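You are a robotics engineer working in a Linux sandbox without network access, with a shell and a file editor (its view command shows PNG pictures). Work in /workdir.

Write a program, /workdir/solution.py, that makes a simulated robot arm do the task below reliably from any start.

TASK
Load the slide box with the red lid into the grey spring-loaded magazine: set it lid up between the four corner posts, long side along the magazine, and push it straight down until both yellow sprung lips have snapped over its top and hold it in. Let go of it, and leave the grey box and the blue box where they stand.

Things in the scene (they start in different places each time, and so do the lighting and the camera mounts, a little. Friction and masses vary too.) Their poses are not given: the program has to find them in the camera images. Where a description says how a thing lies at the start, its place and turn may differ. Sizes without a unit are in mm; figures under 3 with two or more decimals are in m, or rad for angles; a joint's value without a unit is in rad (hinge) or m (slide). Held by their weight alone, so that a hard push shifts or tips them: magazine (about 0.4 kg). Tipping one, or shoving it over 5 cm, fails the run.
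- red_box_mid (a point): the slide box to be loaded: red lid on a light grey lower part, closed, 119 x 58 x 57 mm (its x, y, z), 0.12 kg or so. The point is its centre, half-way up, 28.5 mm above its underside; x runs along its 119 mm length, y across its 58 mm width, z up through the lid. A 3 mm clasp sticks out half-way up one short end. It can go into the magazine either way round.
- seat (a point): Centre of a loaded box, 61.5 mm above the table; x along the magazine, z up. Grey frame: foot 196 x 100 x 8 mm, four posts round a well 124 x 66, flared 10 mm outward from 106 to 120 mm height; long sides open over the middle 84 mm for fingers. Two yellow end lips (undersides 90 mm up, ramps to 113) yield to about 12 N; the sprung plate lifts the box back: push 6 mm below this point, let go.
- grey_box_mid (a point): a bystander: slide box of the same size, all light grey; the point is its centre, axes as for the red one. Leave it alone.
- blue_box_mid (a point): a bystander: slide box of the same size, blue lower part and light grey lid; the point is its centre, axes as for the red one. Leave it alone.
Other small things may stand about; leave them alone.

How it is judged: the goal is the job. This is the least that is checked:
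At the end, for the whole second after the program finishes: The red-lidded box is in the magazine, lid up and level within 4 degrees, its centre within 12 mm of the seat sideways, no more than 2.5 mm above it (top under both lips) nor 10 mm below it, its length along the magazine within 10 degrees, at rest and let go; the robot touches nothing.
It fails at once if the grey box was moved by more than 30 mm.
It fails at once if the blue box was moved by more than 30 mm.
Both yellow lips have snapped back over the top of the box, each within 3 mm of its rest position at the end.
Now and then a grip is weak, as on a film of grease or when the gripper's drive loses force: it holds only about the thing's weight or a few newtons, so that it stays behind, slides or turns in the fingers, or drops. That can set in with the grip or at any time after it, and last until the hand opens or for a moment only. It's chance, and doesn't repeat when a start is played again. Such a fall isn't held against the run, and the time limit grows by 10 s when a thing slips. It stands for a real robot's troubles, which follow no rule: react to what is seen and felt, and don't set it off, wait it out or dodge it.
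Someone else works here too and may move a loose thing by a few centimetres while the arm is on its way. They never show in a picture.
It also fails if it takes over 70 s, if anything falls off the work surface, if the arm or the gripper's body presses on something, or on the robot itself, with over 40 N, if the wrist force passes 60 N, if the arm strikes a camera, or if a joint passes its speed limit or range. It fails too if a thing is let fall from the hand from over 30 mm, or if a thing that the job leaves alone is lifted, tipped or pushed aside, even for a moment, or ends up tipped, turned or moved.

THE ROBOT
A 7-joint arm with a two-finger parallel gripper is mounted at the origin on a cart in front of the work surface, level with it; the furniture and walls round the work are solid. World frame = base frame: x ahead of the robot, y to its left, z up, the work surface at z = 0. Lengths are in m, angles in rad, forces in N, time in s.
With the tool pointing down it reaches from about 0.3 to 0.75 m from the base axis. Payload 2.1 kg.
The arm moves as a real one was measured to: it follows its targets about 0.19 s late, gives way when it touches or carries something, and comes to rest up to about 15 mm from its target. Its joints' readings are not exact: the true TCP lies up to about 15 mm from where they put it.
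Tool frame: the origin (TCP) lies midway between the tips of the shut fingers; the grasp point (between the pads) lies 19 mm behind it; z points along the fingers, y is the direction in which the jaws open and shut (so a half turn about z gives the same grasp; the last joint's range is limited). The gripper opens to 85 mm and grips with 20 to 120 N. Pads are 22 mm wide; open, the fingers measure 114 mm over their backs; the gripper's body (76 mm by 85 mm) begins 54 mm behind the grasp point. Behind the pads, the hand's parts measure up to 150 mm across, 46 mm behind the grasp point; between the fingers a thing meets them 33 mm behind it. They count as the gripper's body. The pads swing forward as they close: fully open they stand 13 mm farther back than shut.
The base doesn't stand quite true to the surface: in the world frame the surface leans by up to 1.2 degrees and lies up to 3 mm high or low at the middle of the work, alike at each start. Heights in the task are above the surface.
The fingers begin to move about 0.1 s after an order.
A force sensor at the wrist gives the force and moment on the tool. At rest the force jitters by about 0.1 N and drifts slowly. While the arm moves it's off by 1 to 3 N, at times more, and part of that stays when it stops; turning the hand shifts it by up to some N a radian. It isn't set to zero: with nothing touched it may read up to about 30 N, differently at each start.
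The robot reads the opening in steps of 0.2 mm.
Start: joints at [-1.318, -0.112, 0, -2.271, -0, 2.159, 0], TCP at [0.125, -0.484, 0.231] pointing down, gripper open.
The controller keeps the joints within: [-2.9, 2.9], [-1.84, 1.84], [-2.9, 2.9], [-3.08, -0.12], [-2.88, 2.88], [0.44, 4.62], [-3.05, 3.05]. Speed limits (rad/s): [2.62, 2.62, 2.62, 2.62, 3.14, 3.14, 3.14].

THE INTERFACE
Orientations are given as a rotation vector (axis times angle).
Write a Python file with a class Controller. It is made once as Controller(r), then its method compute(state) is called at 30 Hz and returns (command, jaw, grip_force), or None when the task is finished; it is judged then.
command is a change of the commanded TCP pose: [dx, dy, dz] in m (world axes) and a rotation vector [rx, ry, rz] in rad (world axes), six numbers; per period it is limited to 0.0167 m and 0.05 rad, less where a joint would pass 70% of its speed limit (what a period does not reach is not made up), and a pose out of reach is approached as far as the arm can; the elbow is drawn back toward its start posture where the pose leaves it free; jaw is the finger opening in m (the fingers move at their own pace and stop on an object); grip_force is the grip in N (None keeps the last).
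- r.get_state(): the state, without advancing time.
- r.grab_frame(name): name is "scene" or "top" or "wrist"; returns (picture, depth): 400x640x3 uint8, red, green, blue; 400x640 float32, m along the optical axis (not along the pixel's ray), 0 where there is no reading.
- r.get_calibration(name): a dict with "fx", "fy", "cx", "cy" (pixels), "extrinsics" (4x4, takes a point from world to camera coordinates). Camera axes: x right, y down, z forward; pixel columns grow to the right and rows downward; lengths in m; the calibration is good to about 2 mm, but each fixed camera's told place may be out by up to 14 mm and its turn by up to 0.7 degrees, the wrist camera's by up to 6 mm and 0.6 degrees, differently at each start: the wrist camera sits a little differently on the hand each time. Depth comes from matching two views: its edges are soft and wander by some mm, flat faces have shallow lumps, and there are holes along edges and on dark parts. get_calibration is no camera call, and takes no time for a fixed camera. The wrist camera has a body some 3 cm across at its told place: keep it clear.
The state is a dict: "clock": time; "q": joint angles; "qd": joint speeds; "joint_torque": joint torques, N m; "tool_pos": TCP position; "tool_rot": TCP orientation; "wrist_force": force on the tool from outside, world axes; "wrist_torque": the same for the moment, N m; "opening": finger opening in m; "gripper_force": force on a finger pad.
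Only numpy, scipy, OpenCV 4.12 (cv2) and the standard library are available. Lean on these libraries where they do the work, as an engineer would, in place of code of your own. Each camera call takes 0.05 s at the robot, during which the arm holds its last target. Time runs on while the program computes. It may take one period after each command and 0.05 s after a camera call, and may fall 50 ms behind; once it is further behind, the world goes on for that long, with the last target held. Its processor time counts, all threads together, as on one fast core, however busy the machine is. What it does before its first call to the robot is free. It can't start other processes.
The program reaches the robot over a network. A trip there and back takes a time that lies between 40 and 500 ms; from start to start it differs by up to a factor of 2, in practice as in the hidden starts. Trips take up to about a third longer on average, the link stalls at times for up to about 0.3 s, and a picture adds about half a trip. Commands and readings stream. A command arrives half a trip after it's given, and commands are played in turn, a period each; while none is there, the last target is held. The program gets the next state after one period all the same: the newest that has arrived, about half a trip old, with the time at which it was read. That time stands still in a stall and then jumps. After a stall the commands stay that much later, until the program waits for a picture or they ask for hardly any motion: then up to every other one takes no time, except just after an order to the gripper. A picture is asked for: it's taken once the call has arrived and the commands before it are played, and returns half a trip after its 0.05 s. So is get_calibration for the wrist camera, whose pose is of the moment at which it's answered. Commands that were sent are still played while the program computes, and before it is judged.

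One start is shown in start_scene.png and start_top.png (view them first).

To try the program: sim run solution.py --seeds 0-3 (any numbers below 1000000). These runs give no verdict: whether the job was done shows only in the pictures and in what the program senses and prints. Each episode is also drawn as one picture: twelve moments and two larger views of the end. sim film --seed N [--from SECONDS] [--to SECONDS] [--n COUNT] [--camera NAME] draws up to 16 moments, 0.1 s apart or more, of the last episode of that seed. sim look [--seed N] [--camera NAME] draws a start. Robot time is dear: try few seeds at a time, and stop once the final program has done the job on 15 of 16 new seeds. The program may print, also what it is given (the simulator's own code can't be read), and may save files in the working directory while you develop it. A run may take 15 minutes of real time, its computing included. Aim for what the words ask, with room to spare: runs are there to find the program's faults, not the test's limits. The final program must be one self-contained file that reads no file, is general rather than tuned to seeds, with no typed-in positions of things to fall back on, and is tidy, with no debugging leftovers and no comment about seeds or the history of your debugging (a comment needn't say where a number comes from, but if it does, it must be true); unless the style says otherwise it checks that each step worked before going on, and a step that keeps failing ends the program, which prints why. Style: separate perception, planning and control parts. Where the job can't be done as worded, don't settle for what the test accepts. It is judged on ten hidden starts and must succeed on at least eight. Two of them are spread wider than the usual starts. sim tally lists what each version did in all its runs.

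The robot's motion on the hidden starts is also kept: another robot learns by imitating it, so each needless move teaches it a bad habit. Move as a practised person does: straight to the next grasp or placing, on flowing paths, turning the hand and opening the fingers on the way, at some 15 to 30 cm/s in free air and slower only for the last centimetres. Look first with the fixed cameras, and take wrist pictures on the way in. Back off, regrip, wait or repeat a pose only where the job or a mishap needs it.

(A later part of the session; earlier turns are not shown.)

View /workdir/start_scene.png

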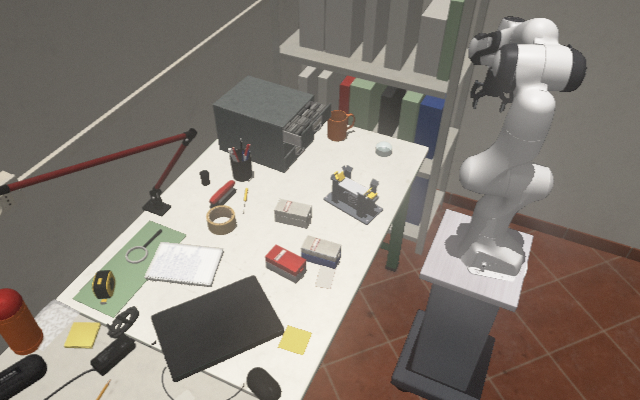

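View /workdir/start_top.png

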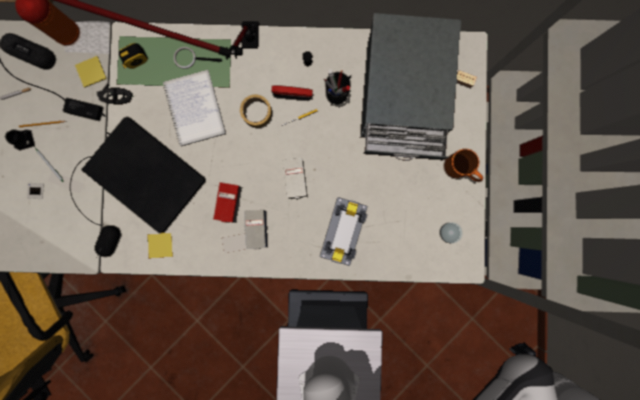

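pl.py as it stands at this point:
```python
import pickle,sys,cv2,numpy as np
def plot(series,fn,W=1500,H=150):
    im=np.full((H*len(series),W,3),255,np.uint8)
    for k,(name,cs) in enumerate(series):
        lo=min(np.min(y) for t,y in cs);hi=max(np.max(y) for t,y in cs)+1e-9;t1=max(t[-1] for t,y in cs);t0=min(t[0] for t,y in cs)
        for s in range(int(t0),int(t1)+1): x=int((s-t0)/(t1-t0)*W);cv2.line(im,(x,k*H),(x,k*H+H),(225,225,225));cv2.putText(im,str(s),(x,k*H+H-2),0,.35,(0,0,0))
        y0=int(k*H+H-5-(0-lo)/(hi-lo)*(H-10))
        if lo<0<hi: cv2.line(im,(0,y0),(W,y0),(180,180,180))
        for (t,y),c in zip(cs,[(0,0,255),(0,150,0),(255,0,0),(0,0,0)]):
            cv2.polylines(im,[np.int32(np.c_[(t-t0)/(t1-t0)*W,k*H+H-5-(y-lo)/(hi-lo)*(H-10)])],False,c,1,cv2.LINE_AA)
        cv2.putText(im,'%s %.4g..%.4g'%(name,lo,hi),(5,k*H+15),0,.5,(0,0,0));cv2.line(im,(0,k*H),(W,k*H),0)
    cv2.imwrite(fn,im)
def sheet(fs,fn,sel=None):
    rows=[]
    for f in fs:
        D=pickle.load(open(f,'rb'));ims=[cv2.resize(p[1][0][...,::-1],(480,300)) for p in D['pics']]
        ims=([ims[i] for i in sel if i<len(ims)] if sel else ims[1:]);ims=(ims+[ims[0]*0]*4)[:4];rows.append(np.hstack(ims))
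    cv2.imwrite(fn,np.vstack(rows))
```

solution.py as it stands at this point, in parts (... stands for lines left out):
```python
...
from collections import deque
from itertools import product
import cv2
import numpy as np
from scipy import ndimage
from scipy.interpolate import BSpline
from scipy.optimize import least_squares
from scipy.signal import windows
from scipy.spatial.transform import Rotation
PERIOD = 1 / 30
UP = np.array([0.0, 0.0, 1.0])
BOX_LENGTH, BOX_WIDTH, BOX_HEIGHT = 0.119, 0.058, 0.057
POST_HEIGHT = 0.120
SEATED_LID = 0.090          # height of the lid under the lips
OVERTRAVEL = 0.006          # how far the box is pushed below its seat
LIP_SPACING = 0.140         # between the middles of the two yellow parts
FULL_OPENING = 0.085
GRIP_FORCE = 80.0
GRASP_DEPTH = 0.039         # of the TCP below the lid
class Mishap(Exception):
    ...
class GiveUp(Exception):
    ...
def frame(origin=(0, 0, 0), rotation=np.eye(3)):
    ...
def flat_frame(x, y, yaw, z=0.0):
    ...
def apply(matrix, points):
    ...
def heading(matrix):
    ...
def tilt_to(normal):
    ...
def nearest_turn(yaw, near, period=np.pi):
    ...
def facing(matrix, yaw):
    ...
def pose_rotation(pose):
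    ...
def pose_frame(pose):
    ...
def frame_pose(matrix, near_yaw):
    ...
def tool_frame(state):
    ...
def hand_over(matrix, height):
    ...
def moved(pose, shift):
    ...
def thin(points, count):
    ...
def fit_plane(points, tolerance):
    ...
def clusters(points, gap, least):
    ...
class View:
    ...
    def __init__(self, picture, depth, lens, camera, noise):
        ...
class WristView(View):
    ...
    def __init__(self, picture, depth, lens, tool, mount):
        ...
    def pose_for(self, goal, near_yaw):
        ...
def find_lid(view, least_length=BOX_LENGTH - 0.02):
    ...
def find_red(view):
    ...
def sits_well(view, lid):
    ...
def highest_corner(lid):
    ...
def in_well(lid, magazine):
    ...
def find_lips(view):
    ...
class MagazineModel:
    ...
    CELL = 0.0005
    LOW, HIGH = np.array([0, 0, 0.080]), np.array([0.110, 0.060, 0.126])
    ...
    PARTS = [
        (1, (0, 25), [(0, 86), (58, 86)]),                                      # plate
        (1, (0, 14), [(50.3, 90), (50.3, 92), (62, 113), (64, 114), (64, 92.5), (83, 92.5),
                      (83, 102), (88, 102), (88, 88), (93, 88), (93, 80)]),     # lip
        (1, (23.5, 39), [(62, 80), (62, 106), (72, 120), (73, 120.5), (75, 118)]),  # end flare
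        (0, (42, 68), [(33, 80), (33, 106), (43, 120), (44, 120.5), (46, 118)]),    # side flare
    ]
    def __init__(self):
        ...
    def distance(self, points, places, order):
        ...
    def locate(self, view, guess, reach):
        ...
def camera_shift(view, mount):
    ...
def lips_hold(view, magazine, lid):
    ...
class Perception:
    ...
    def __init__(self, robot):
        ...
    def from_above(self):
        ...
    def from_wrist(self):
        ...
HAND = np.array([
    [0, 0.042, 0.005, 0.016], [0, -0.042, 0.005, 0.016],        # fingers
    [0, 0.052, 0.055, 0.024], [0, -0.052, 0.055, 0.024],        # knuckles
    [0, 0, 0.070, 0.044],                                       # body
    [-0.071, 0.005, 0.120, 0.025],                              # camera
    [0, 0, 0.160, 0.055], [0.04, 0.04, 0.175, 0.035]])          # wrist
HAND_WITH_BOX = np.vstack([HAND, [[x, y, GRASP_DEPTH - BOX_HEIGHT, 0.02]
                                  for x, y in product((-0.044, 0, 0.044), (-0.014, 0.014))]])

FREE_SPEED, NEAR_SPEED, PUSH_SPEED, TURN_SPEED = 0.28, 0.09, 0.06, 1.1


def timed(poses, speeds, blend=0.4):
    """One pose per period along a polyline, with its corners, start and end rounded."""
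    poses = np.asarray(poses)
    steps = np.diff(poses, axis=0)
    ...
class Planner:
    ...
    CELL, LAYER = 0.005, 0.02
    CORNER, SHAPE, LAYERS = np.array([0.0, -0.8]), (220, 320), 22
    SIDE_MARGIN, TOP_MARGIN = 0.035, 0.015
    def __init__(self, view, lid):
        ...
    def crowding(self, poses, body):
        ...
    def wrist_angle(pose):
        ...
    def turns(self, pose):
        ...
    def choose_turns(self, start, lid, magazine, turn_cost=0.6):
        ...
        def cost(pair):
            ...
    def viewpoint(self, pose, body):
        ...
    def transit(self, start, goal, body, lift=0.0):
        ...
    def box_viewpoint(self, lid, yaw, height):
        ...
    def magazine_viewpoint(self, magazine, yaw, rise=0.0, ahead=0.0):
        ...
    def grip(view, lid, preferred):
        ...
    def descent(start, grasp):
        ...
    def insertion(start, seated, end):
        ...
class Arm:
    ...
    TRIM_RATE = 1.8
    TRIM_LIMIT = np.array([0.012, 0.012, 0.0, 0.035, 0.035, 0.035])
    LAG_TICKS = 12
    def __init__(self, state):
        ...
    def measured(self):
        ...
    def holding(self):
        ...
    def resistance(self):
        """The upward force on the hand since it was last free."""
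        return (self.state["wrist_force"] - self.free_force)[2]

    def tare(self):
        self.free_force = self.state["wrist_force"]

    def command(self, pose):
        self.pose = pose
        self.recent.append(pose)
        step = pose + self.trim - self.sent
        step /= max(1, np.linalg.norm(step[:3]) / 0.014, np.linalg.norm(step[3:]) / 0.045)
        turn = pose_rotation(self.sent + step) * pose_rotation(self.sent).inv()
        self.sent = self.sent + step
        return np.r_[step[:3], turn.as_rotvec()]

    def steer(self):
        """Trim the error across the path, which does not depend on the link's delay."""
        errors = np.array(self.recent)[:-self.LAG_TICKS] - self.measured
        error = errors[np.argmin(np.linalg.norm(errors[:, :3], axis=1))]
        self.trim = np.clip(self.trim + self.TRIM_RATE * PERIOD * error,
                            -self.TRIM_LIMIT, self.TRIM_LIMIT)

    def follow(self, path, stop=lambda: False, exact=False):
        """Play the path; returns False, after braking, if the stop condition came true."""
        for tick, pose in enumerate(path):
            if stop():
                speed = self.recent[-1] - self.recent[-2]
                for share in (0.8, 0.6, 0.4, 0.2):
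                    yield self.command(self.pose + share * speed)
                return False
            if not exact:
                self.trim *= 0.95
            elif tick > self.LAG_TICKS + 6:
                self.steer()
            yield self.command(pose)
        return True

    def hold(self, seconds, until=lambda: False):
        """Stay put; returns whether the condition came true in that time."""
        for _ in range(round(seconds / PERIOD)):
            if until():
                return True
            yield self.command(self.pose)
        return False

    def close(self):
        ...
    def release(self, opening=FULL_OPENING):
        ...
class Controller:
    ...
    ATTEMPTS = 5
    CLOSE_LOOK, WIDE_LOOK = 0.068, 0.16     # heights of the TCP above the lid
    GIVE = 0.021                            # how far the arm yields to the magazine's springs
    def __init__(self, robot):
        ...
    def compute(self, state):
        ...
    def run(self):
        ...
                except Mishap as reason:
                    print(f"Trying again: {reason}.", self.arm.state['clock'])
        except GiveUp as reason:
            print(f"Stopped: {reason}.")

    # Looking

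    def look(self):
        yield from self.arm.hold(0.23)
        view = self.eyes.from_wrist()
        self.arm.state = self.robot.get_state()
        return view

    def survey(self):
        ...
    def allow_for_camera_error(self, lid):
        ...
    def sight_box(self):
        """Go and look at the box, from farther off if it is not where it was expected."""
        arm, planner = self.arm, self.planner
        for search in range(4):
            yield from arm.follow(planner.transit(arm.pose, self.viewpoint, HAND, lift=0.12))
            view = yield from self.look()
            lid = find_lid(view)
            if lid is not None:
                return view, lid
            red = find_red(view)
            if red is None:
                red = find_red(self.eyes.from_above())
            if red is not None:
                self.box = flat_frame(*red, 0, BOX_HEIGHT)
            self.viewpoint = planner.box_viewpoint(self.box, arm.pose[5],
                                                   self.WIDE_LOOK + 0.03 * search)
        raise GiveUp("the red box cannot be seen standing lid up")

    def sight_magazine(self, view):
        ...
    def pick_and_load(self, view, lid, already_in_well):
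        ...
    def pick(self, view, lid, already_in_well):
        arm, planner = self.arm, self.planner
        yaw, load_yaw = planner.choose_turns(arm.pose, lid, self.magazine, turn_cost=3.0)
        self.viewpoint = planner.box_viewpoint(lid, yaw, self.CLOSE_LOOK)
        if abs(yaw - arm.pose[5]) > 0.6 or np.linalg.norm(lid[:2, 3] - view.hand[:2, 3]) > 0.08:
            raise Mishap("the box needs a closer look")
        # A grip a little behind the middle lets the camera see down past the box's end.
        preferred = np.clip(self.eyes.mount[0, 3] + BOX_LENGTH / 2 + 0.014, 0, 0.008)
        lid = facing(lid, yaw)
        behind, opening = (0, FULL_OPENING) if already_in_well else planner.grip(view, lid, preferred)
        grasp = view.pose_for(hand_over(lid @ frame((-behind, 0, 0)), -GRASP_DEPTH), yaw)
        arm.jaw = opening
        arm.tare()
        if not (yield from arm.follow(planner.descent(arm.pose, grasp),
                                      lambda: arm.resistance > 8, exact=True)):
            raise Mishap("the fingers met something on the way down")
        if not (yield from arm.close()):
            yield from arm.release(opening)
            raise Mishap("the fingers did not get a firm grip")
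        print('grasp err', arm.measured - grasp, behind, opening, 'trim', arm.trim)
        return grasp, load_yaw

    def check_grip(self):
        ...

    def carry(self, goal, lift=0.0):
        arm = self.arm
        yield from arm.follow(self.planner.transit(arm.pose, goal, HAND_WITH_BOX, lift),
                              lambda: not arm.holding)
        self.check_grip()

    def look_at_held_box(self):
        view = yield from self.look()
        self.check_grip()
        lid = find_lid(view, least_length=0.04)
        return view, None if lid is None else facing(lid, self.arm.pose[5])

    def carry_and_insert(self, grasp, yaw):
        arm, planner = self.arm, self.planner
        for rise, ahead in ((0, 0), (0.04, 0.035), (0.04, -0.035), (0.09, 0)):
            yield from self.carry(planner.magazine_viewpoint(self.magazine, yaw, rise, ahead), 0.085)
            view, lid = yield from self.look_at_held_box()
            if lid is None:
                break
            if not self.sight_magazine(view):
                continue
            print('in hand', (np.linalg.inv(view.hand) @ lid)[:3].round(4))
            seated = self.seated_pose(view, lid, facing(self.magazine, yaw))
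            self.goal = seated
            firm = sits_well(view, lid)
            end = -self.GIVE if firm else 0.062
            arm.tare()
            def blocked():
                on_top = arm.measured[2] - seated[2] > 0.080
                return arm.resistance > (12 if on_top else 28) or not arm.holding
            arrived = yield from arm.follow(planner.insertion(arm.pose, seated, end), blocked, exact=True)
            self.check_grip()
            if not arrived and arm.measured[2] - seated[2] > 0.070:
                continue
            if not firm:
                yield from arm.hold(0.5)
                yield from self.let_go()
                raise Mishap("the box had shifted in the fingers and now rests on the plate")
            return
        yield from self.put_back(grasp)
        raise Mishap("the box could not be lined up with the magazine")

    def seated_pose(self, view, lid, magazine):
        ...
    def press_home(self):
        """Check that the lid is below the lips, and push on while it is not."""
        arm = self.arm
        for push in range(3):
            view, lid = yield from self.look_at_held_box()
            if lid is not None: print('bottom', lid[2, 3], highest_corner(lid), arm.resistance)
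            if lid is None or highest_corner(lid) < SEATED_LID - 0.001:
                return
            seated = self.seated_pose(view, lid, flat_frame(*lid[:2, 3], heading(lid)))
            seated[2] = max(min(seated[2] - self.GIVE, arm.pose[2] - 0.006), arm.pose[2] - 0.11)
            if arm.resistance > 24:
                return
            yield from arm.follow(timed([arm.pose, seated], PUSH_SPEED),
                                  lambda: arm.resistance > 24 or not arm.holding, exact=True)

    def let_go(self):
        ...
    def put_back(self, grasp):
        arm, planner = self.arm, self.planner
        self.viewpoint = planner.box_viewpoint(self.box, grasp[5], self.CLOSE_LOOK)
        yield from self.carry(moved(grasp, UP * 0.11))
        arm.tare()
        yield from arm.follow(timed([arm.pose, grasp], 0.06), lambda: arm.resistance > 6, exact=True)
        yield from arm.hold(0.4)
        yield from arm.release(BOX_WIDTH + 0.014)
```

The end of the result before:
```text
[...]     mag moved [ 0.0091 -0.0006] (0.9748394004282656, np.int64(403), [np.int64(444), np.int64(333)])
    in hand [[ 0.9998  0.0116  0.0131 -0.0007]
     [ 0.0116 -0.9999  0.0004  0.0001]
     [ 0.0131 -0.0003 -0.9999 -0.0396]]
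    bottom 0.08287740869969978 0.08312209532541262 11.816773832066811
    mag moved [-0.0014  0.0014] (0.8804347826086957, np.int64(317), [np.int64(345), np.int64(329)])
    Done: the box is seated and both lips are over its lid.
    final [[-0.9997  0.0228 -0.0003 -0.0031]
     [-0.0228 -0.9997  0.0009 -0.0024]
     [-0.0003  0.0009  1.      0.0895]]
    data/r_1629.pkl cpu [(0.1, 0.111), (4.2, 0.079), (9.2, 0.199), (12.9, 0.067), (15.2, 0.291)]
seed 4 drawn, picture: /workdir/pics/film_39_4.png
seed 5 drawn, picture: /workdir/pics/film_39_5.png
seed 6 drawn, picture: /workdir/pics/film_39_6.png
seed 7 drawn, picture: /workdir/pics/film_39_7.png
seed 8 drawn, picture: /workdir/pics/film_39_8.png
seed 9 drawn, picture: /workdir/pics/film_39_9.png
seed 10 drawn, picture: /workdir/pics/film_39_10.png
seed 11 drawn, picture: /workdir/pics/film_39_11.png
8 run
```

```bash
cd /workdir; cat > t2.py <<'E'
from pl import *
from solution import *
np.set_printoptions(precision=1,suppress=True,linewidth=200)
for k in sys.argv[1:]:
    D=pickle.load(open('data/r_%s.pkl'%k,'rb'));L=D['log'];g=D['goal']
    print(k)
    i0=D['pics'][1][4];i1=i0+[l[3] for l in L[i0:]].index(0.0);gg=L[i1][1]
    print(' grasp: start err',(L[i0][4]-L[i0][1])[:3]*1e3,'move',(gg-L[i0][1])[:2]*1e3)
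    for h in (.08,.06,.045,.03,.015,.003):
        i=next((i for i in range(i0,i1+30) if L[i][4][2]-gg[2]<h),i1); print('    h',h,'err',(L[i][4]-gg)[:2]*1e3,'trim then',(L[i-14][2]-L[i-14][1])[:2]*1e3)
    i0=D['pics'][2][4];i1=D['pics'][3][4]
    print(' insert: start err',(L[i0][4]-L[i0][1])[:3]*1e3,'move',(g-L[i0][1])[:2]*1e3)
    for h in (.115,.093,.079,.06,.04,.02,.004):
        i=next((i for i in range(i0,i1+1) if L[i][4][2]-g[2]<h),i1); print('    h',h,'err',(L[i][4]-g)[:2]*1e3,np.degrees(L[i][4]-g)[3:],'trim then',(L[i-14][2]-L[i-14][1])[:2]*1e3,'F',L[i][0]['wrist_force']-L[i0][0]['wrist_force'])
t=np.array([l[0]['clock'] for l in L]);M=np.array([l[4] for l in L]);S=np.array([l[2] for l in L]);F=np.array([l[0]['wrist_force'] for l in L])
v=np.linalg.norm(np.gradient(M[:,:3],axis=0),axis=1)/np.maximum(np.gradient(t),.02)
plot([('xyz'[j],[(t,M[:,j]),(t,S[:,j])]) for j in range(3)]+[('speed',[(t,v)]),('F',[(t,F[:,j]-F[0,j]) for j in range(3)]),('open',[(t,np.array([l[0]['opening'] for l in L]))]),('gf',[(t,np.array([l[0]['gripper_force'] for l in L]))])],'pics/a.png')
E
python3 t2.py 1574 1573 1575 1576 1605 1608 1611 1629
```

View /workdir/pics/a.png

View /workdir/pics/film_39_8.png

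```text
1574
 grasp: start err [-2.1 -2.2 -4.1] move [20.9 -5.2]
    h 0.08 err [-13.7  -2.6] trim then [0. 0.]
    h 0.06 err [-9.9 -2.6] trim then [1.  1.3]
    h 0.045 err [-8.5 -1.7] trim then [2.  2.7]
    h 0.03 err [-6.3 -0.3] trim then [4.5 4.6]
    h 0.015 err [-3.7  0.8] trim then [7.2 5.8]
    h 0.003 err [-0.9  1.5] trim then [9.5 6.6]
 insert: start err [-5.5 -1.6 -6.4] move [-7.2 -2. ]
    h 0.115 err [-0.9  4. ] [ 0.8  0.7 -1.4] trim then [2.5 0.5] F [-0.1  0.3 -0.1]
    h 0.093 err [0.4 2.5] [ 0.5  0.2 -0.9] trim then [ 3.7 -1. ] F [-0.3 -0.3  0.2]
    h 0.079 err [1.1 0.7] [ 0.1 -0.2 -0.4] trim then [ 4.  -2.6] F [ 1.1 -0.2  0.3]
    h 0.06 err [ 2.4 -1.6] [-0.4 -0.9  0.3] trim then [ 3.8 -4.6] F [-0.6  0.5  3.2]
    h 0.04 err [ 1.9 -1.6] [-0.4 -0.6  0.5] trim then [ 2.3 -4.3] F [ 0.3 -0.1  4.7]
    h 0.02 err [ 1.2 -1.6] [-0.3 -0.3  0.6] trim then [ 0.4 -3. ] F [ 0.4 -0.1  5.8]
    h 0.004 err [ 0.7 -1.5] [-0.3 -0.2  0.6] trim then [-0.5 -2.3] F [0.5 0.  9. ]
1573
 grasp: start err [-0.6 -2.7 -4.9] move [13.  -3.4]
    h 0.08 err [-12.4  -2.3] trim then [0. 0.]
    h 0.06 err [-10.3  -2.3] trim then [0.5 0.7]
    h 0.045 err [-9.  -2.7] trim then [1.4 1.9]
    h 0.03 err [-6.7 -1.8] trim then [4.1 3.7]
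    h 0.015 err [-4.1 -0.8] trim then [7.  4.9]
    h 0.003 err [-1.4  0.1] trim then [9.6 6.1]
 insert: start err [-6.2 -0.9 -4.8] move [-17.6   1.9]
    h 0.115 err [1.9 2.3] [ 0.8  0.9 -1.3] trim then [0.3 0.2] F [-0.5 -0.1  0.5]
    h 0.093 err [-2.1  3.3] [ 0.6  0.4 -0.6] trim then [0.1 0.1] F [-0.1  0.1 -0. ]
    h 0.079 err [-0.2  2. ] [ 0.3 -0.3 -0.2] trim then [-0.2 -1. ] F [ 1.4 -0.3  2. ]
    h 0.06 err [ 1.8 -0.6] [-0.3 -1.1  0.4] trim then [ 1.4 -3.6] F [-0.1  0.3  2.6]
    h 0.04 err [ 0.9 -0.8] [-0.4 -0.7  0.5] trim then [ 0.6 -4.2] F [0.5 0.6 5.1]
    h 0.02 err [ 0.6 -0.8] [-0.3 -0.4  0.7] trim then [-0.3 -3.7] F [ 1.2 -0.3  6.1]
    h 0.004 err [-0.1 -1. ] [-0.3 -0.2  0.7] trim then [-0.7 -3.4] F [ 0.8 -0.7  7.1]
1575
 grasp: start err [-6.  -3.  -2.6] move [16.1  4.7]
    h 0.08 err [-13.   -2.7] trim then [0. 0.]
    h 0.06 err [-9.6 -0.6] trim then [0.3 0.2]
    h 0.045 err [-7.9 -0.6] trim then [1.5 0.9]
    h 0.03 err [-5.5 -0.6] trim then [3.6 1.6]
    h 0.015 err [-2.3 -0.2] trim then [7.  2.4]
    h 0.003 err [-0.1  0.4] trim then [9.2 3. ]
 insert: start err [-5.5 -0.8 -4.8] move [-17.6  -2.2]
    h 0.115 err [2.5 1.9] [ 0.8  0.9 -1.1] trim then [0.3 0.1] F [-0.3  0.1 -0.8]
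    h 0.093 err [-2.1  3. ] [ 0.6  0.4 -0.7] trim then [-0.  -0.2] F [-0.1  0.2  0.7]
    h 0.079 err [-0.4  1.6] [ 0.1 -0.3 -0.3] trim then [-0.5 -1.1] F [1.9 0.2 2.2]
    h 0.06 err [ 1.2 -0.8] [-0.4 -0.8  0.1] trim then [ 1.  -3.4] F [ 0.2 -0.   5.3]
    h 0.04 err [ 0.6 -1. ] [-0.3 -0.4  0.2] trim then [ 0.4 -3.8] F [ 0.6 -0.   5.3]
    h 0.02 err [ 0.3 -1. ] [-0.2 -0.2  0.3] trim then [-0.3 -3.1] F [1.3 0.1 7.5]
    h 0.004 err [ 0.  -1.1] [-0.2 -0.1  0.4] trim then [-0.6 -2.6] F [0.6 0.  9.3]
1576
 grasp: start err [-6.2 -0.8 -1.7] move [ 7.6 -0.2]
    h 0.08 err [-7.3 -0.2] trim then [0. 0.]
    h 0.06 err [-6.4 -0.3] trim then [0. 0.]
    h 0.045 err [-5.5 -0.6] trim then [1.4 0.2]
    h 0.03 err [-4.6 -0.7] trim then [2.8 0.5]
    h 0.015 err [-3.8 -0.6] trim then [4.5 0.9]
    h 0.003 err [-2.4 -0.1] trim then [6.4 1.3]
 insert: start err [-6.  -1.8 -5.5] move [-20.9  -0.3]
    h 0.115 err [4.2 0.8] [1.  1.  0.2] trim then [0.3 0.1] F [-0.1  0.4 -0.3]
    h 0.093 err [-2.6  2.6] [0.7 0.4 0.1] trim then [-0.2  0.3] F [-0.1 -0.4  0.6]
    h 0.079 err [-0.6  1.2] [ 0.1 -0.5  0. ] trim then [-1.2 -0.3] F [ 1.6 -0.7  2.4]
    h 0.06 err [ 1.1 -0.4] [-0.5 -1.  -0.1] trim then [ 0.7 -2.2] F [ 0.3 -0.7  3.7]
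    h 0.04 err [ 0.4 -0.5] [-0.4 -0.5 -0.1] trim then [ 0.2 -2.4] F [ 1.2 -0.1  6.1]
    h 0.02 err [-0.6 -0.6] [-0.3 -0.1 -0.1] trim then [-0.7 -1.8] F [ 0.6 -0.   8. ]
    h 0.004 err [-0.8 -0.7] [-0.1  0.2 -0.1] trim then [-0.8 -1.7] F [-1.   0.4 12.6]
1605
 grasp: start err [-5.6 -3.  -2.7] move [19.3 17.2]
    h 0.08 err [-13.   -3.9] trim then [0. 0.]
    h 0.06 err [-9.3 -1.1] trim then [0.8 0.4]
    h 0.045 err [-7.5 -1.4] trim then [2.  0.6]
    h 0.03 err [-5. -2.] trim then [4.7 0.8]
    h 0.015 err [-2.4 -1.8] trim then [7.4 1.4]
    h 0.003 err [-0.2 -1.2] trim then [9.6 2.1]
 insert: start err [-3.3 -2.6 -2.7] move [-22.9 -13.5]
    h 0.115 err [0.8 2.6] [ 0.8  1.  -0.9] trim then [0.4 0.1] F [ 0.  -0.8  0.1]
    h 0.093 err [-3.2  2.5] [ 0.6  0.2 -0.9] trim then [-0.2 -0.4] F [ 0.1 -0.4  0.2]
    h 0.079 err [-1.3  2. ] [ 0.2 -0.5 -0.6] trim then [-0.1 -1.4] F [2.1 0.2 1.3]
    h 0.06 err [ 1.4 -0.4] [-0.3 -1.   0. ] trim then [ 2.3 -3.3] F [ 0.1 -0.4  4.3]
    h 0.04 err [ 1.8 -0.9] [-0.4 -0.7  0.3] trim then [ 2.  -4.1] F [-0.9  0.3  7.9]
    h 0.02 err [ 1.6 -1.5] [-0.5 -0.4  0.4] trim then [ 1.  -3.8] F [-0.8  0.2  7.7]
    h 0.004 err [ 1.4 -1.9] [-0.5 -0.3  0.5] trim then [-0.1 -3.2] F [-2.7  0.1 11.6]
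1608
 grasp: start err [-1.6 -3.5 -3.9] move [-23.2 -14.1]
    h 0.08 err [6.  3.4] trim then [0. 0.]
    h 0.06 err [-2.4 -0.9] trim then [-0.   0.2]
    h 0.045 err [-2.8 -1.6] trim then [-0.5  0.9]
    h 0.03 err [-2.8 -1.6] trim then [-0.8  1.2]
    h 0.015 err [-2.7 -1.4] trim then [-0.3  1.7]
    h 0.003 err [-3.  -1.7] trim then [0.4 2.5]
 insert: start err [-7.3 -0.5 -5. ] move [-10.4  -9.6]
    h 0.115 err [-2.2  3.3] [ 0.8  0.8 -1.2] trim then [0.  0.1] F [-0.9 -0.9 -0.4]
    h 0.093 err [-1.7  2.6] [ 0.6  0.6 -0.8] trim then [ 1.1 -0.4] F [-0.1 -0.7  0.3]
    h 0.079 err [-0.6  1.3] [ 0.3  0.2 -0.4] trim then [ 2.  -1.7] F [-0.1  0.4  0. ]
    h 0.06 err [ 2.1 -1.3] [-0.2 -0.6  0.2] trim then [ 3.4 -3.7] F [-0.2  0.3  4.1]
    h 0.04 err [ 1.7 -1.4] [-0.3 -0.4  0.3] trim then [ 2.6 -3.9] F [-0.  -0.5  5.7]
    h 0.02 err [ 1.3 -1.5] [-0.3 -0.2  0.4] trim then [ 1.  -2.9] F [-0.2 -0.3  6.7]
    h 0.004 err [ 1.2 -1.6] [-0.3 -0.2  0.5] trim then [ 0.2 -2.2] F [-0.3 -0.2  9.3]
1611
 grasp: start err [-1.1 -3.8 -5.1] move [ 16.  -12.1]
    h 0.08 err [-12.1  -3.4] trim then [0. 0.]
    h 0.06 err [-8.5 -5.7] trim then [0.2 0.3]
    h 0.045 err [-7. -4.] trim then [1.7 2.2]
    h 0.03 err [-4.9 -1.6] trim then [4.1 4.4]
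    h 0.015 err [-2.4  0.3] trim then [6.6 6.6]
    h 0.003 err [-0.3  1.6] trim then [8.7 8.3]
 insert: start err [-3.6 -0.5 -2.2] move [-15.1   3. ]
    h 0.115 err [1.7 2.5] [ 0.9  0.8 -1.3] trim then [0.1 0.1] F [-0.1 -0.1  0. ]
    h 0.093 err [-1.9  3.5] [ 0.6  0.2 -0.7] trim then [-0.1  0.1] F [0.6 0.4 0.5]
    h 0.079 err [1.5 1.1] [ 0.1 -0.6 -0.2] trim then [-0.3 -1.4] F [ 2.6 -0.7  2.2]
    h 0.06 err [ 1.6 -1.1] [-0.4 -0.8  0.2] trim then [ 0.7 -3.9] F [1.1 0.  4.7]
    h 0.04 err [ 1.2 -1.2] [-0.4 -0.4  0.3] trim then [-0.4 -4. ] F [1.4 0.3 5.7]
    h 0.02 err [ 1.  -1.2] [-0.3 -0.2  0.4] trim then [-1.7 -3.2] F [1.8 0.1 7.9]
    h 0.004 err [ 0.8 -1.3] [-0.3 -0.1  0.4] trim then [-2.3 -2.6] F [ 1.1 -0.2 10.5]
1629
 grasp: start err [-5.4 -2.3 -3.7] move [29.7 -7.3]
    h 0.08 err [-16.2   1.2] trim then [0. 0.]
    h 0.06 err [-10.8   1.4] trim then [0.9 0.9]
    h 0.045 err [-8.5  2. ] trim then [2.3 2.1]
    h 0.03 err [-6.6  2.4] trim then [4.1 3. ]
    h 0.015 err [-4.   2.3] trim then [7.1 3.1]
    h 0.003 err [-1.3  1.8] trim then [9.6 2.9]
 insert: start err [-6.2 -1.1 -5.7] move [-4.5 10.2]
    h 0.115 err [-2.   0.7] [ 0.7  0.9 -0.4] trim then [0.4 0.1] F [-0.4  0.3 -0.4]
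    h 0.093 err [-2.4  1.8] [ 0.5  0.6 -0.3] trim then [1.4 0.7] F [-0.4 -0.2 -0.3]
    h 0.079 err [0.  1.6] [ 0.3  0.  -0.2] trim then [2.2 0.6] F [ 1.3 -1.2  1.3]
    h 0.06 err [3.3 0.7] [-0.1 -0.9 -0. ] trim then [ 4.  -0.9] F [ 0.1 -0.1  2.1]
    h 0.04 err [2.5 1. ] [-0.1 -0.6  0. ] trim then [ 2.7 -1.4] F [0.3 0.5 5.3]
    h 0.02 err [2.2 0.8] [-0.1 -0.3  0.1] trim then [ 0.5 -2. ] F [1.4 0.3 6.3]
    h 0.004 err [1.3 0.5] [-0.1 -0.1  0.1] trim then [-0.7 -2.5] F [0.6 0.7 7.8]
```

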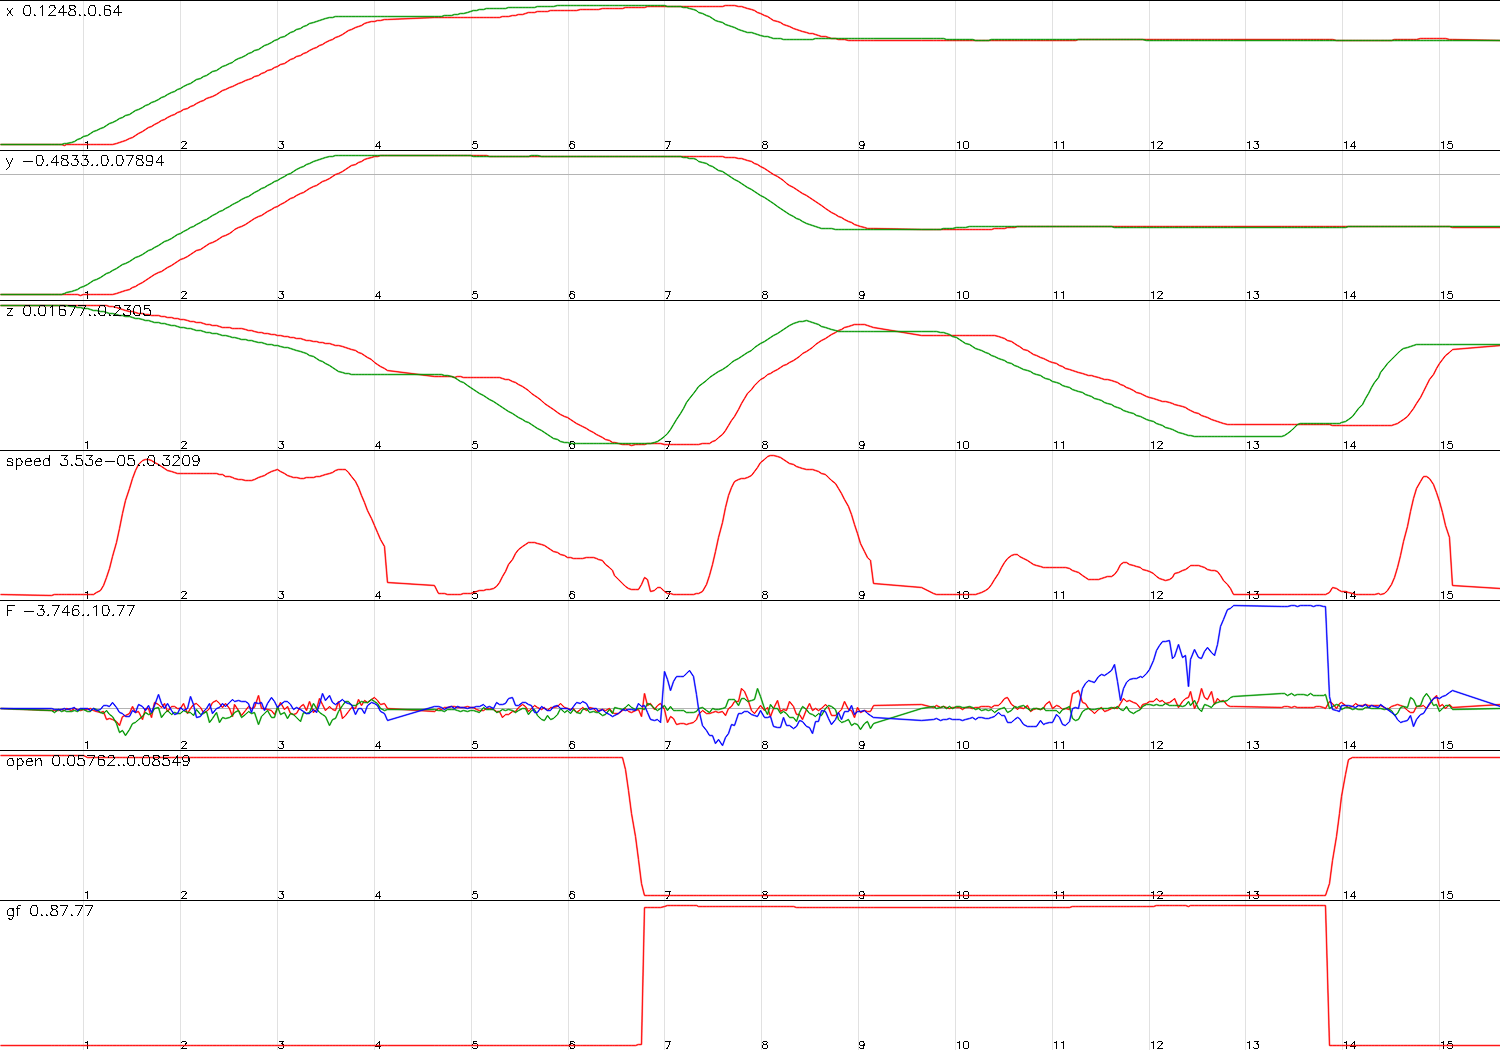

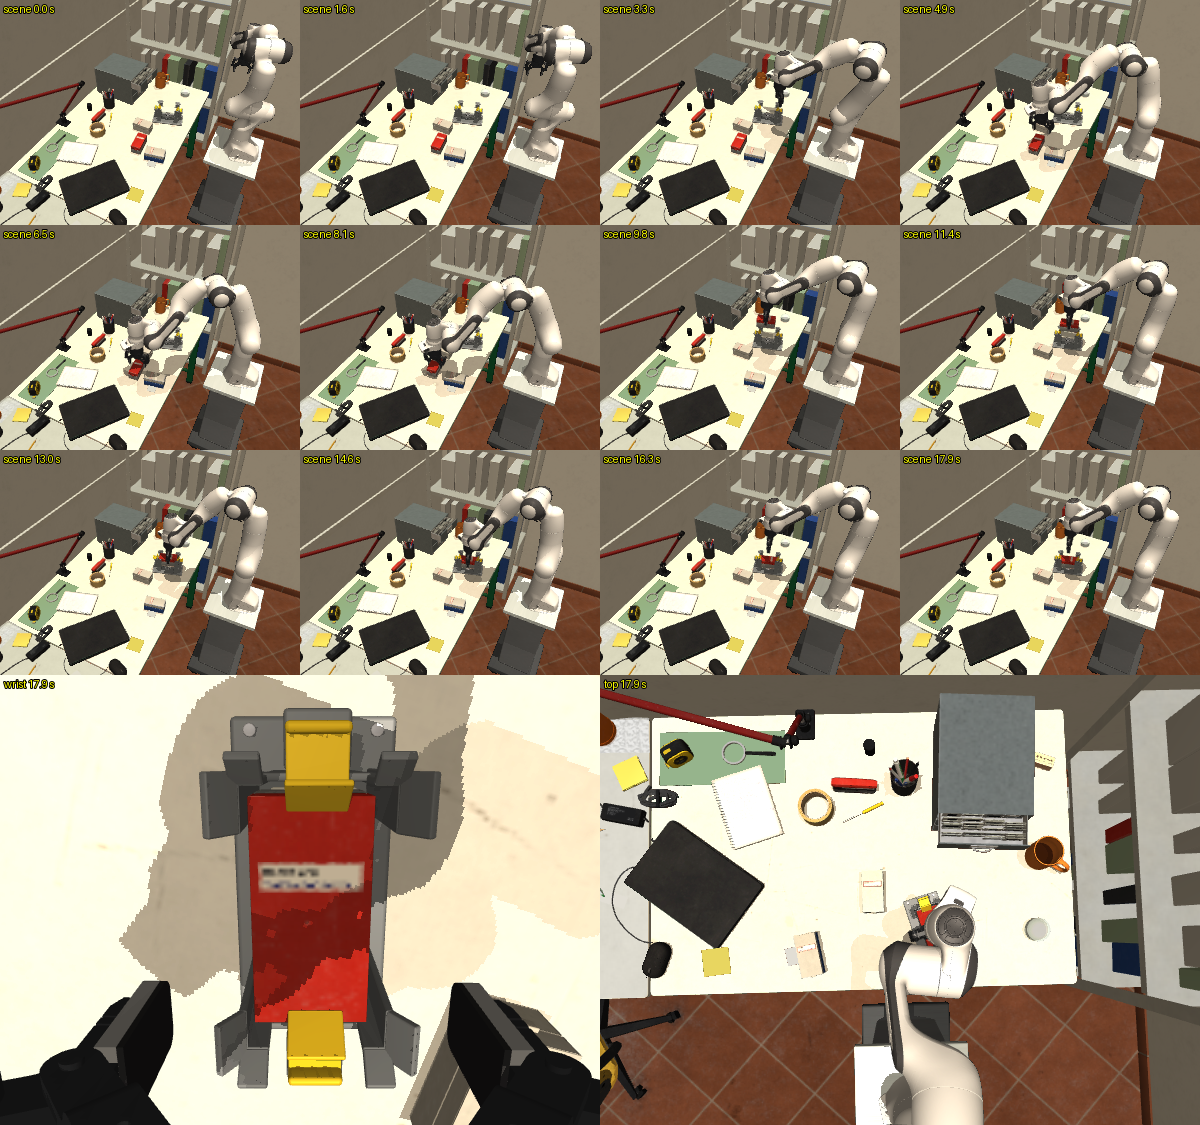

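```bash
cd /workdir; cat > ed.py <<'E'
class Ed:
    def __init__(s): s.s=open('solution.py').read()
    def rep(s,a,b):
        assert s.s.count(a)>=1,a
        s.s=s.s.replace(a,b)
    def between(s,a,b,new):
        i=s.s.index(a);j=s.s.index(b,i) if b else len(s.s);s.s=s.s[:i]+new+s.s[j:]
    def save(s): open('solution.py','w').write(s.s)
E
cat > edit2.py <<'EOF'
from ed import Ed
e=Ed()
e.rep("= 0.28, 0.09","= 0.26, 0.09")
e.between('''    def follow(self''','''    def hold(self''','''    def friction_lead(self, goal):
        """The trim that a descent to the goal needs: friction keeps the hand toward the base."""
        outward = goal[:2] / np.linalg.norm(goal[:2])
        reach = (goal - self.pose)[:2] @ outward
        return np.r_[outward * (0.0055 + 0.0033 * np.tanh(reach / 0.004)), 0, 0, 0, 0]

    def follow(self, path, stop=lambda: False, trimming=lambda tick: None):
        """Play the path; returns False, after braking, if the stop condition came true."""
        for tick, pose in enumerate(path):
            if stop():
                speed = self.recent[-1] - self.recent[-2]
                for share in (0.75, 0.5, 0.25):
                    yield self.command(self.pose + share * speed)
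                return False
            trimming(tick)
            yield self.command(pose)
        return True

    def travel(self, path, stop=lambda: False):
        """Follow a path through free air, where the trim is not needed."""
        def fade(_):
            self.trim *= 0.95
        return (yield from self.follow(path, stop, fade))

    def descend(self, path, stop):
        """Follow a path from rest down to a goal that must be met closely."""
        lead = self.friction_lead(path[-1])

        def trimming(tick):
            if tick <= self.LAG_TICKS + 6:
                self.trim += 0.2 * (lead - self.trim)
            else:
                self.steer()
        self.free_force = self.state["wrist_force"]
        return (yield from self.follow(path, stop, trimming))

''')
e.between("    def tare(","    def command","")
e.rep("            arm.tare()\n","");e.rep("        arm.tare()\n","")
e.rep("arm.follow(planner.transit","arm.travel(planner.transit");e.rep("arm.follow(self.planner.transit","arm.travel(self.planner.transit")
e.rep('''arm.follow(planner.descent(arm.pose, grasp),
                                      lambda: arm.resistance > 8, exact=True)):''','''arm.descend(planner.descent(arm.pose, grasp),
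                                       lambda: arm.resistance > 8)):''')
e.rep("arm.follow(planner.insertion(arm.pose, seated, end), blocked, exact=True)","arm.descend(planner.insertion(arm.pose, seated, end), blocked)")
e.rep("lambda: arm.resistance > 24 or not arm.holding, exact=True)","lambda: arm.resistance > 24 or not arm.holding)")
e.rep("arm.follow(timed([arm.pose, grasp], 0.06), lambda: arm.resistance > 6, exact=True)","arm.descend(timed([arm.pose, grasp], 0.06), lambda: arm.resistance > 6)")
e.rep('''    def look(self):
        yield from self.arm.hold(0.23)''','''    def look(self, settling=0.23):
        yield from self.arm.hold(settling)''')
e.rep('''    def look_at_held_box(self):
        view = yield from self.look()''','''    def look_at_held_box(self, settling=0.23):
        view = yield from self.look(settling)''')
e.rep('''            view, lid = yield from self.look_at_held_box()
            if lid is not None: print''','''            view, lid = yield from self.look_at_held_box(settling=0.1)
            if lid is not None: print''')
e.save()
EOF
python3 edit2.py
cat > inj_drop.py <<'E'

# ---- fault injection: the fingers slacken once, at a random moment of the carry
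_C1 = Controller
class Controller(_C1):
    held = 0
    def compute(s, st):
        c = super().compute(st)
        if s.held == 0: s.when = int(np.random.default_rng(int(abs(st['wrist_force'][0])*1e6)).uniform(LO, HI)*30)
        if c is not None and (s.held or st['gripper_force'] > 30):
            s.held += 1
            if s.held == s.when: print('INJECT drop at', st['clock'], s.arm.pose)
            if s.when <= s.held < s.when + 6 and c[1] == 0: c = (c[0], 0.061, c[2])
        return c
E
(cat solution.py wrap.py inj_drop.py; echo "LO,HI=0.2,2.6") > dev_drop.py; sim run dev_drop.py --seeds 12-17
```

```text
seed 12: ran (24.29 s, 0.23 s of it while the program computed)
  peaks (forces smoothed over 0.04 s; joint_speed as a share of its limit): {'wrist_N': 12.77, 'joint_speed': 0.28}
  printed:
    box top->wrist [ 0.0117 -0.018 ] mount [-0.0682  0.0048 -0.1389]
    grasp err [ 0.0009  0.0025 -0.0019  0.005   0.0028 -0.0002] 0.005260384088246571 0.085 trim [ 0.007   0.0095  0.      0.0245 -0.009   0.0085]
    Trying again: the box slipped out of the fingers. 8.6083
    INJECT drop at 8.6083 [ 0.5713  0.2166  0.1471 -0.0163 -0.0065 -0.8572]
    grasp err [-0.0023 -0.0012 -0.0019  0.0026 -0.0017 -0.0047] 0.005260384088246571 0.085 trim [ 0.0011  0.0039  0.      0.0163 -0.0174 -0.0169]
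    mag moved [ 0.0009 -0.0099] (0.9615623062616243, np.int64(290), [np.int64(321), np.int64(301)])
    in hand [[ 0.9999 -0.0107  0.0017  0.0022]
     [-0.0107 -0.9999 -0.0077 -0.0002]
     [ 0.0018  0.0076 -1.     -0.0391]]
    bottom 0.08260458394972661 0.08273919388712588 12.432560992833512
    mag moved [-0.0012  0.0014] (0.8714011516314779, np.int64(325), [np.int64(335), np.int64(334)])
    Done: the box is seated and both lips are over its lid.
    final [[-1.      0.003  -0.0007 -0.003 ]
     [-0.003  -1.      0.0019 -0.0019]
     [-0.0007  0.0019  1.      0.0896]]
    data/r_1750.pkl cpu [(0.1, 0.091), (5.1, 0.086), (10.1, 0.071), (16.1, 0.255), (20.1, 0.066), (22.3, 0.149)]
seed 13: ran (28.1 s, 0.48 s of it while the program computed)
  peaks (forces smoothed over 0.04 s; joint_speed as a share of its limit): {'wrist_N': 24.05, 'joint_speed': 0.21}; upsets: ['red_box was moved 32 mm at 4.0 s']
  printed:
    box top->wrist [-0.0164 -0.0314] mount [-0.0706  0.008  -0.139 ]
    grasp err [-0.003   0.0007 -0.001   0.0046  0.0002  0.0064] 0.002911206599369333 0.085 trim [-0.0006  0.0041  0.      0.016  -0.0097  0.0144]
    INJECT drop at 9.1667 [ 0.5637  0.006   0.1938 -0.0049 -0.0011  0.03  ]
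    Trying again: the box slipped out of the fingers. 9.9667
    mag moved [ 0.0041 -0.0046] (0.9605848696757787, np.int64(188), [np.int64(197), np.int64(193)])
    Trying again: the fingers met something on the way down. 13.8417
    mag moved [0.0012 0.0073] (0.9517994858611826, np.int64(134), [np.int64(171), np.int64(225)])
    Trying again: the fingers met something on the way down. 17.3083
    mag moved [ 0.0001 -0.0002] (0.9548172757475083, np.int64(127), [np.int64(152), np.int64(217)])
    Trying again: the fingers met something on the way down. 20.8083
    mag moved [-0.0005  0.0001] (0.9499341238471674, np.int64(128), [np.int64(148), np.int64(216)])
    Trying again: the fingers met something on the way down. 24.5667
    mag moved [0.0005 0.0003] (0.94750656167979, np.int64(125), [np.int64(148), np.int64(210)])
    Stopped: the box is not seated after 5 attempts.
    data/r_1754.pkl cpu [(0.2, 0.097), (4.9, 0.079), (10.9, 0.13), (15.2, 0.167), (18.7, 0.223), (22.2, 0.198), (25.9, 0.205)]
seed 14: ran (17.32 s, 0.06 s of it while the program computed)
  peaks (forces smoothed over 0.04 s; joint_speed as a share of its limit): {'wrist_N': 11.03, 'joint_speed': 0.28}
  printed:
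    box top->wrist [ 0.0197 -0.0144] mount [-0.0727  0.0066 -0.1401]
    grasp err [ 0.002   0.0021 -0.0012  0.002   0.0044  0.0048] 0.0008133481647042435 0.085 trim [ 0.0083  0.0053  0.      0.0097 -0.0089  0.0146]
    INJECT drop at 8.5833 [ 0.6528  0.0665  0.1846 -0.0172 -0.007   0.7211]
    Trying again: the box slipped out of the fingers. 9.3833
    Stopped: the red box cannot be seen standing lid up.
    data/r_1753.pkl cpu [(0.2, 0.12), (4.9, 0.102), (10.5, 0.074), (12.4, 0.071), (13.9, 0.065), (15.4, 0.041)]
seed 15: ran (24.65 s, 0.36 s of it while the program computed)
  peaks (forces smoothed over 0.04 s; joint_speed as a share of its limit): {'wrist_N': 13.17, 'joint_speed': 0.29}
  printed:
    box top->wrist [ 0.0216 -0.0109] mount [-0.0693 -0.0002 -0.1384]
    grasp err [ 0.0021  0.0022 -0.001   0.0048  0.0008  0.0025] 0.004219898167251728 0.085 trim [ 0.0082  0.0056  0.      0.0123 -0.0132  0.0123]
    INJECT drop at 7.8917 [ 0.6579  0.1353  0.1167 -0.0162 -0.016   1.0426]
    Trying again: the box slipped out of the fingers. 8.5917
    Trying again: the box needs a closer look. 10.3833
    grasp err [ 0.0015 -0.0002 -0.0007 -0.0048 -0.0038  0.0025] 0.004219898167251728 0.085 trim [ 0.0046 -0.002   0.     -0.0202 -0.024   0.019 ]
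    mag moved [-0.0056 -0.0112] (0.9612676056338029, np.int64(302), [np.int64(328), np.int64(332)])
    in hand [[ 1.      0.0032 -0.0055  0.0033]
     [ 0.0032 -1.      0.0052 -0.0001]
     [-0.0055 -0.0052 -1.     -0.0397]]
    bottom 0.08213537515384599 0.08231579998711851 13.164441253246359
    mag moved [-0.0005  0.0001] (0.8712745719720989, np.int64(317), [np.int64(352), np.int64(345)])
    Done: the box is seated and both lips are over its lid.
    final [[-1.     -0.0015 -0.0001 -0.001 ]
     [ 0.0015 -1.      0.0012 -0.0007]
     [-0.0001  0.0012  1.      0.0898]]
    data/r_1755.pkl cpu [(0.1, 0.087), (4.8, 0.099), (10.0, 0.056), (11.8, 0.089), (17.1, 0.195), (20.7, 0.065), (22.8, 0.161)]
seed 16: ran (17.67 s, 0.05 s of it while the program computed)
  peaks (forces smoothed over 0.04 s; joint_speed as a share of its limit): {'wrist_N': 14.67, 'joint_speed': 0.23}; upsets: ['red_box was moved 20 mm at 3.7 s']
  printed:
    box top->wrist [0.0489 0.004 ] mount [-0.0734  0.004  -0.1382]
    grasp err [ 0.0004  0.0024 -0.0001  0.0003  0.0028 -0.0022] 8.571503165028145e-05 0.085 trim [ 0.0057  0.0057  0.      0.0016 -0.0144 -0.0052]
    INJECT drop at 9.3917 [ 0.4507 -0.1405  0.2061 -0.0012 -0.0007 -0.1414]
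    Trying again: the box slipped out of the fingers. 10.675
    Stopped: the red box cannot be seen standing lid up.
    data/r_1796.pkl cpu [(0.1, 0.104), (4.7, 0.08), (10.2, 0.047), (11.6, 0.083), (13.0, 0.077), (14.4, 0.066), (15.8, 0.062)]
seed 17: ran (15.54 s)
  peaks (forces smoothed over 0.04 s; joint_speed as a share of its limit): {'wrist_N': 12.31, 'joint_speed': 0.2}
  printed:
    box top->wrist [ 0.0294 -0.0152] mount [-0.0666  0.004  -0.138 ]
    grasp err [ 0.0028  0.0004 -0.0006 -0.0054 -0.003   0.0072] 0.006850343578150413 0.085 trim [ 0.0088  0.0014  0.     -0.0065 -0.0185  0.0235]
    INJECT drop at 7.4167 [ 0.56    0.0776  0.1201 -0.0142 -0.0061 -0.1428]
    Trying again: the box slipped out of the fingers. 8.1167
    Stopped: the red box cannot be seen standing lid up.
    data/r_1805.pkl cpu [(0.1, 0.109), (4.3, 0.102), (9.5, 0.082), (11.2, 0.066), (12.5, 0.072), (13.8, 0.067)]
seed 12 drawn, picture: /workdir/pics/film_45_12.png
seed 13 drawn, picture: /workdir/pics/film_45_13.png
seed 14 drawn, picture: /workdir/pics/film_45_14.png
seed 15 drawn, picture: /workdir/pics/film_45_15.png
seed 16 drawn, picture: /workdir/pics/film_45_16.png
seed 17 drawn, picture: /workdir/pics/film_45_17.png
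6 run
```

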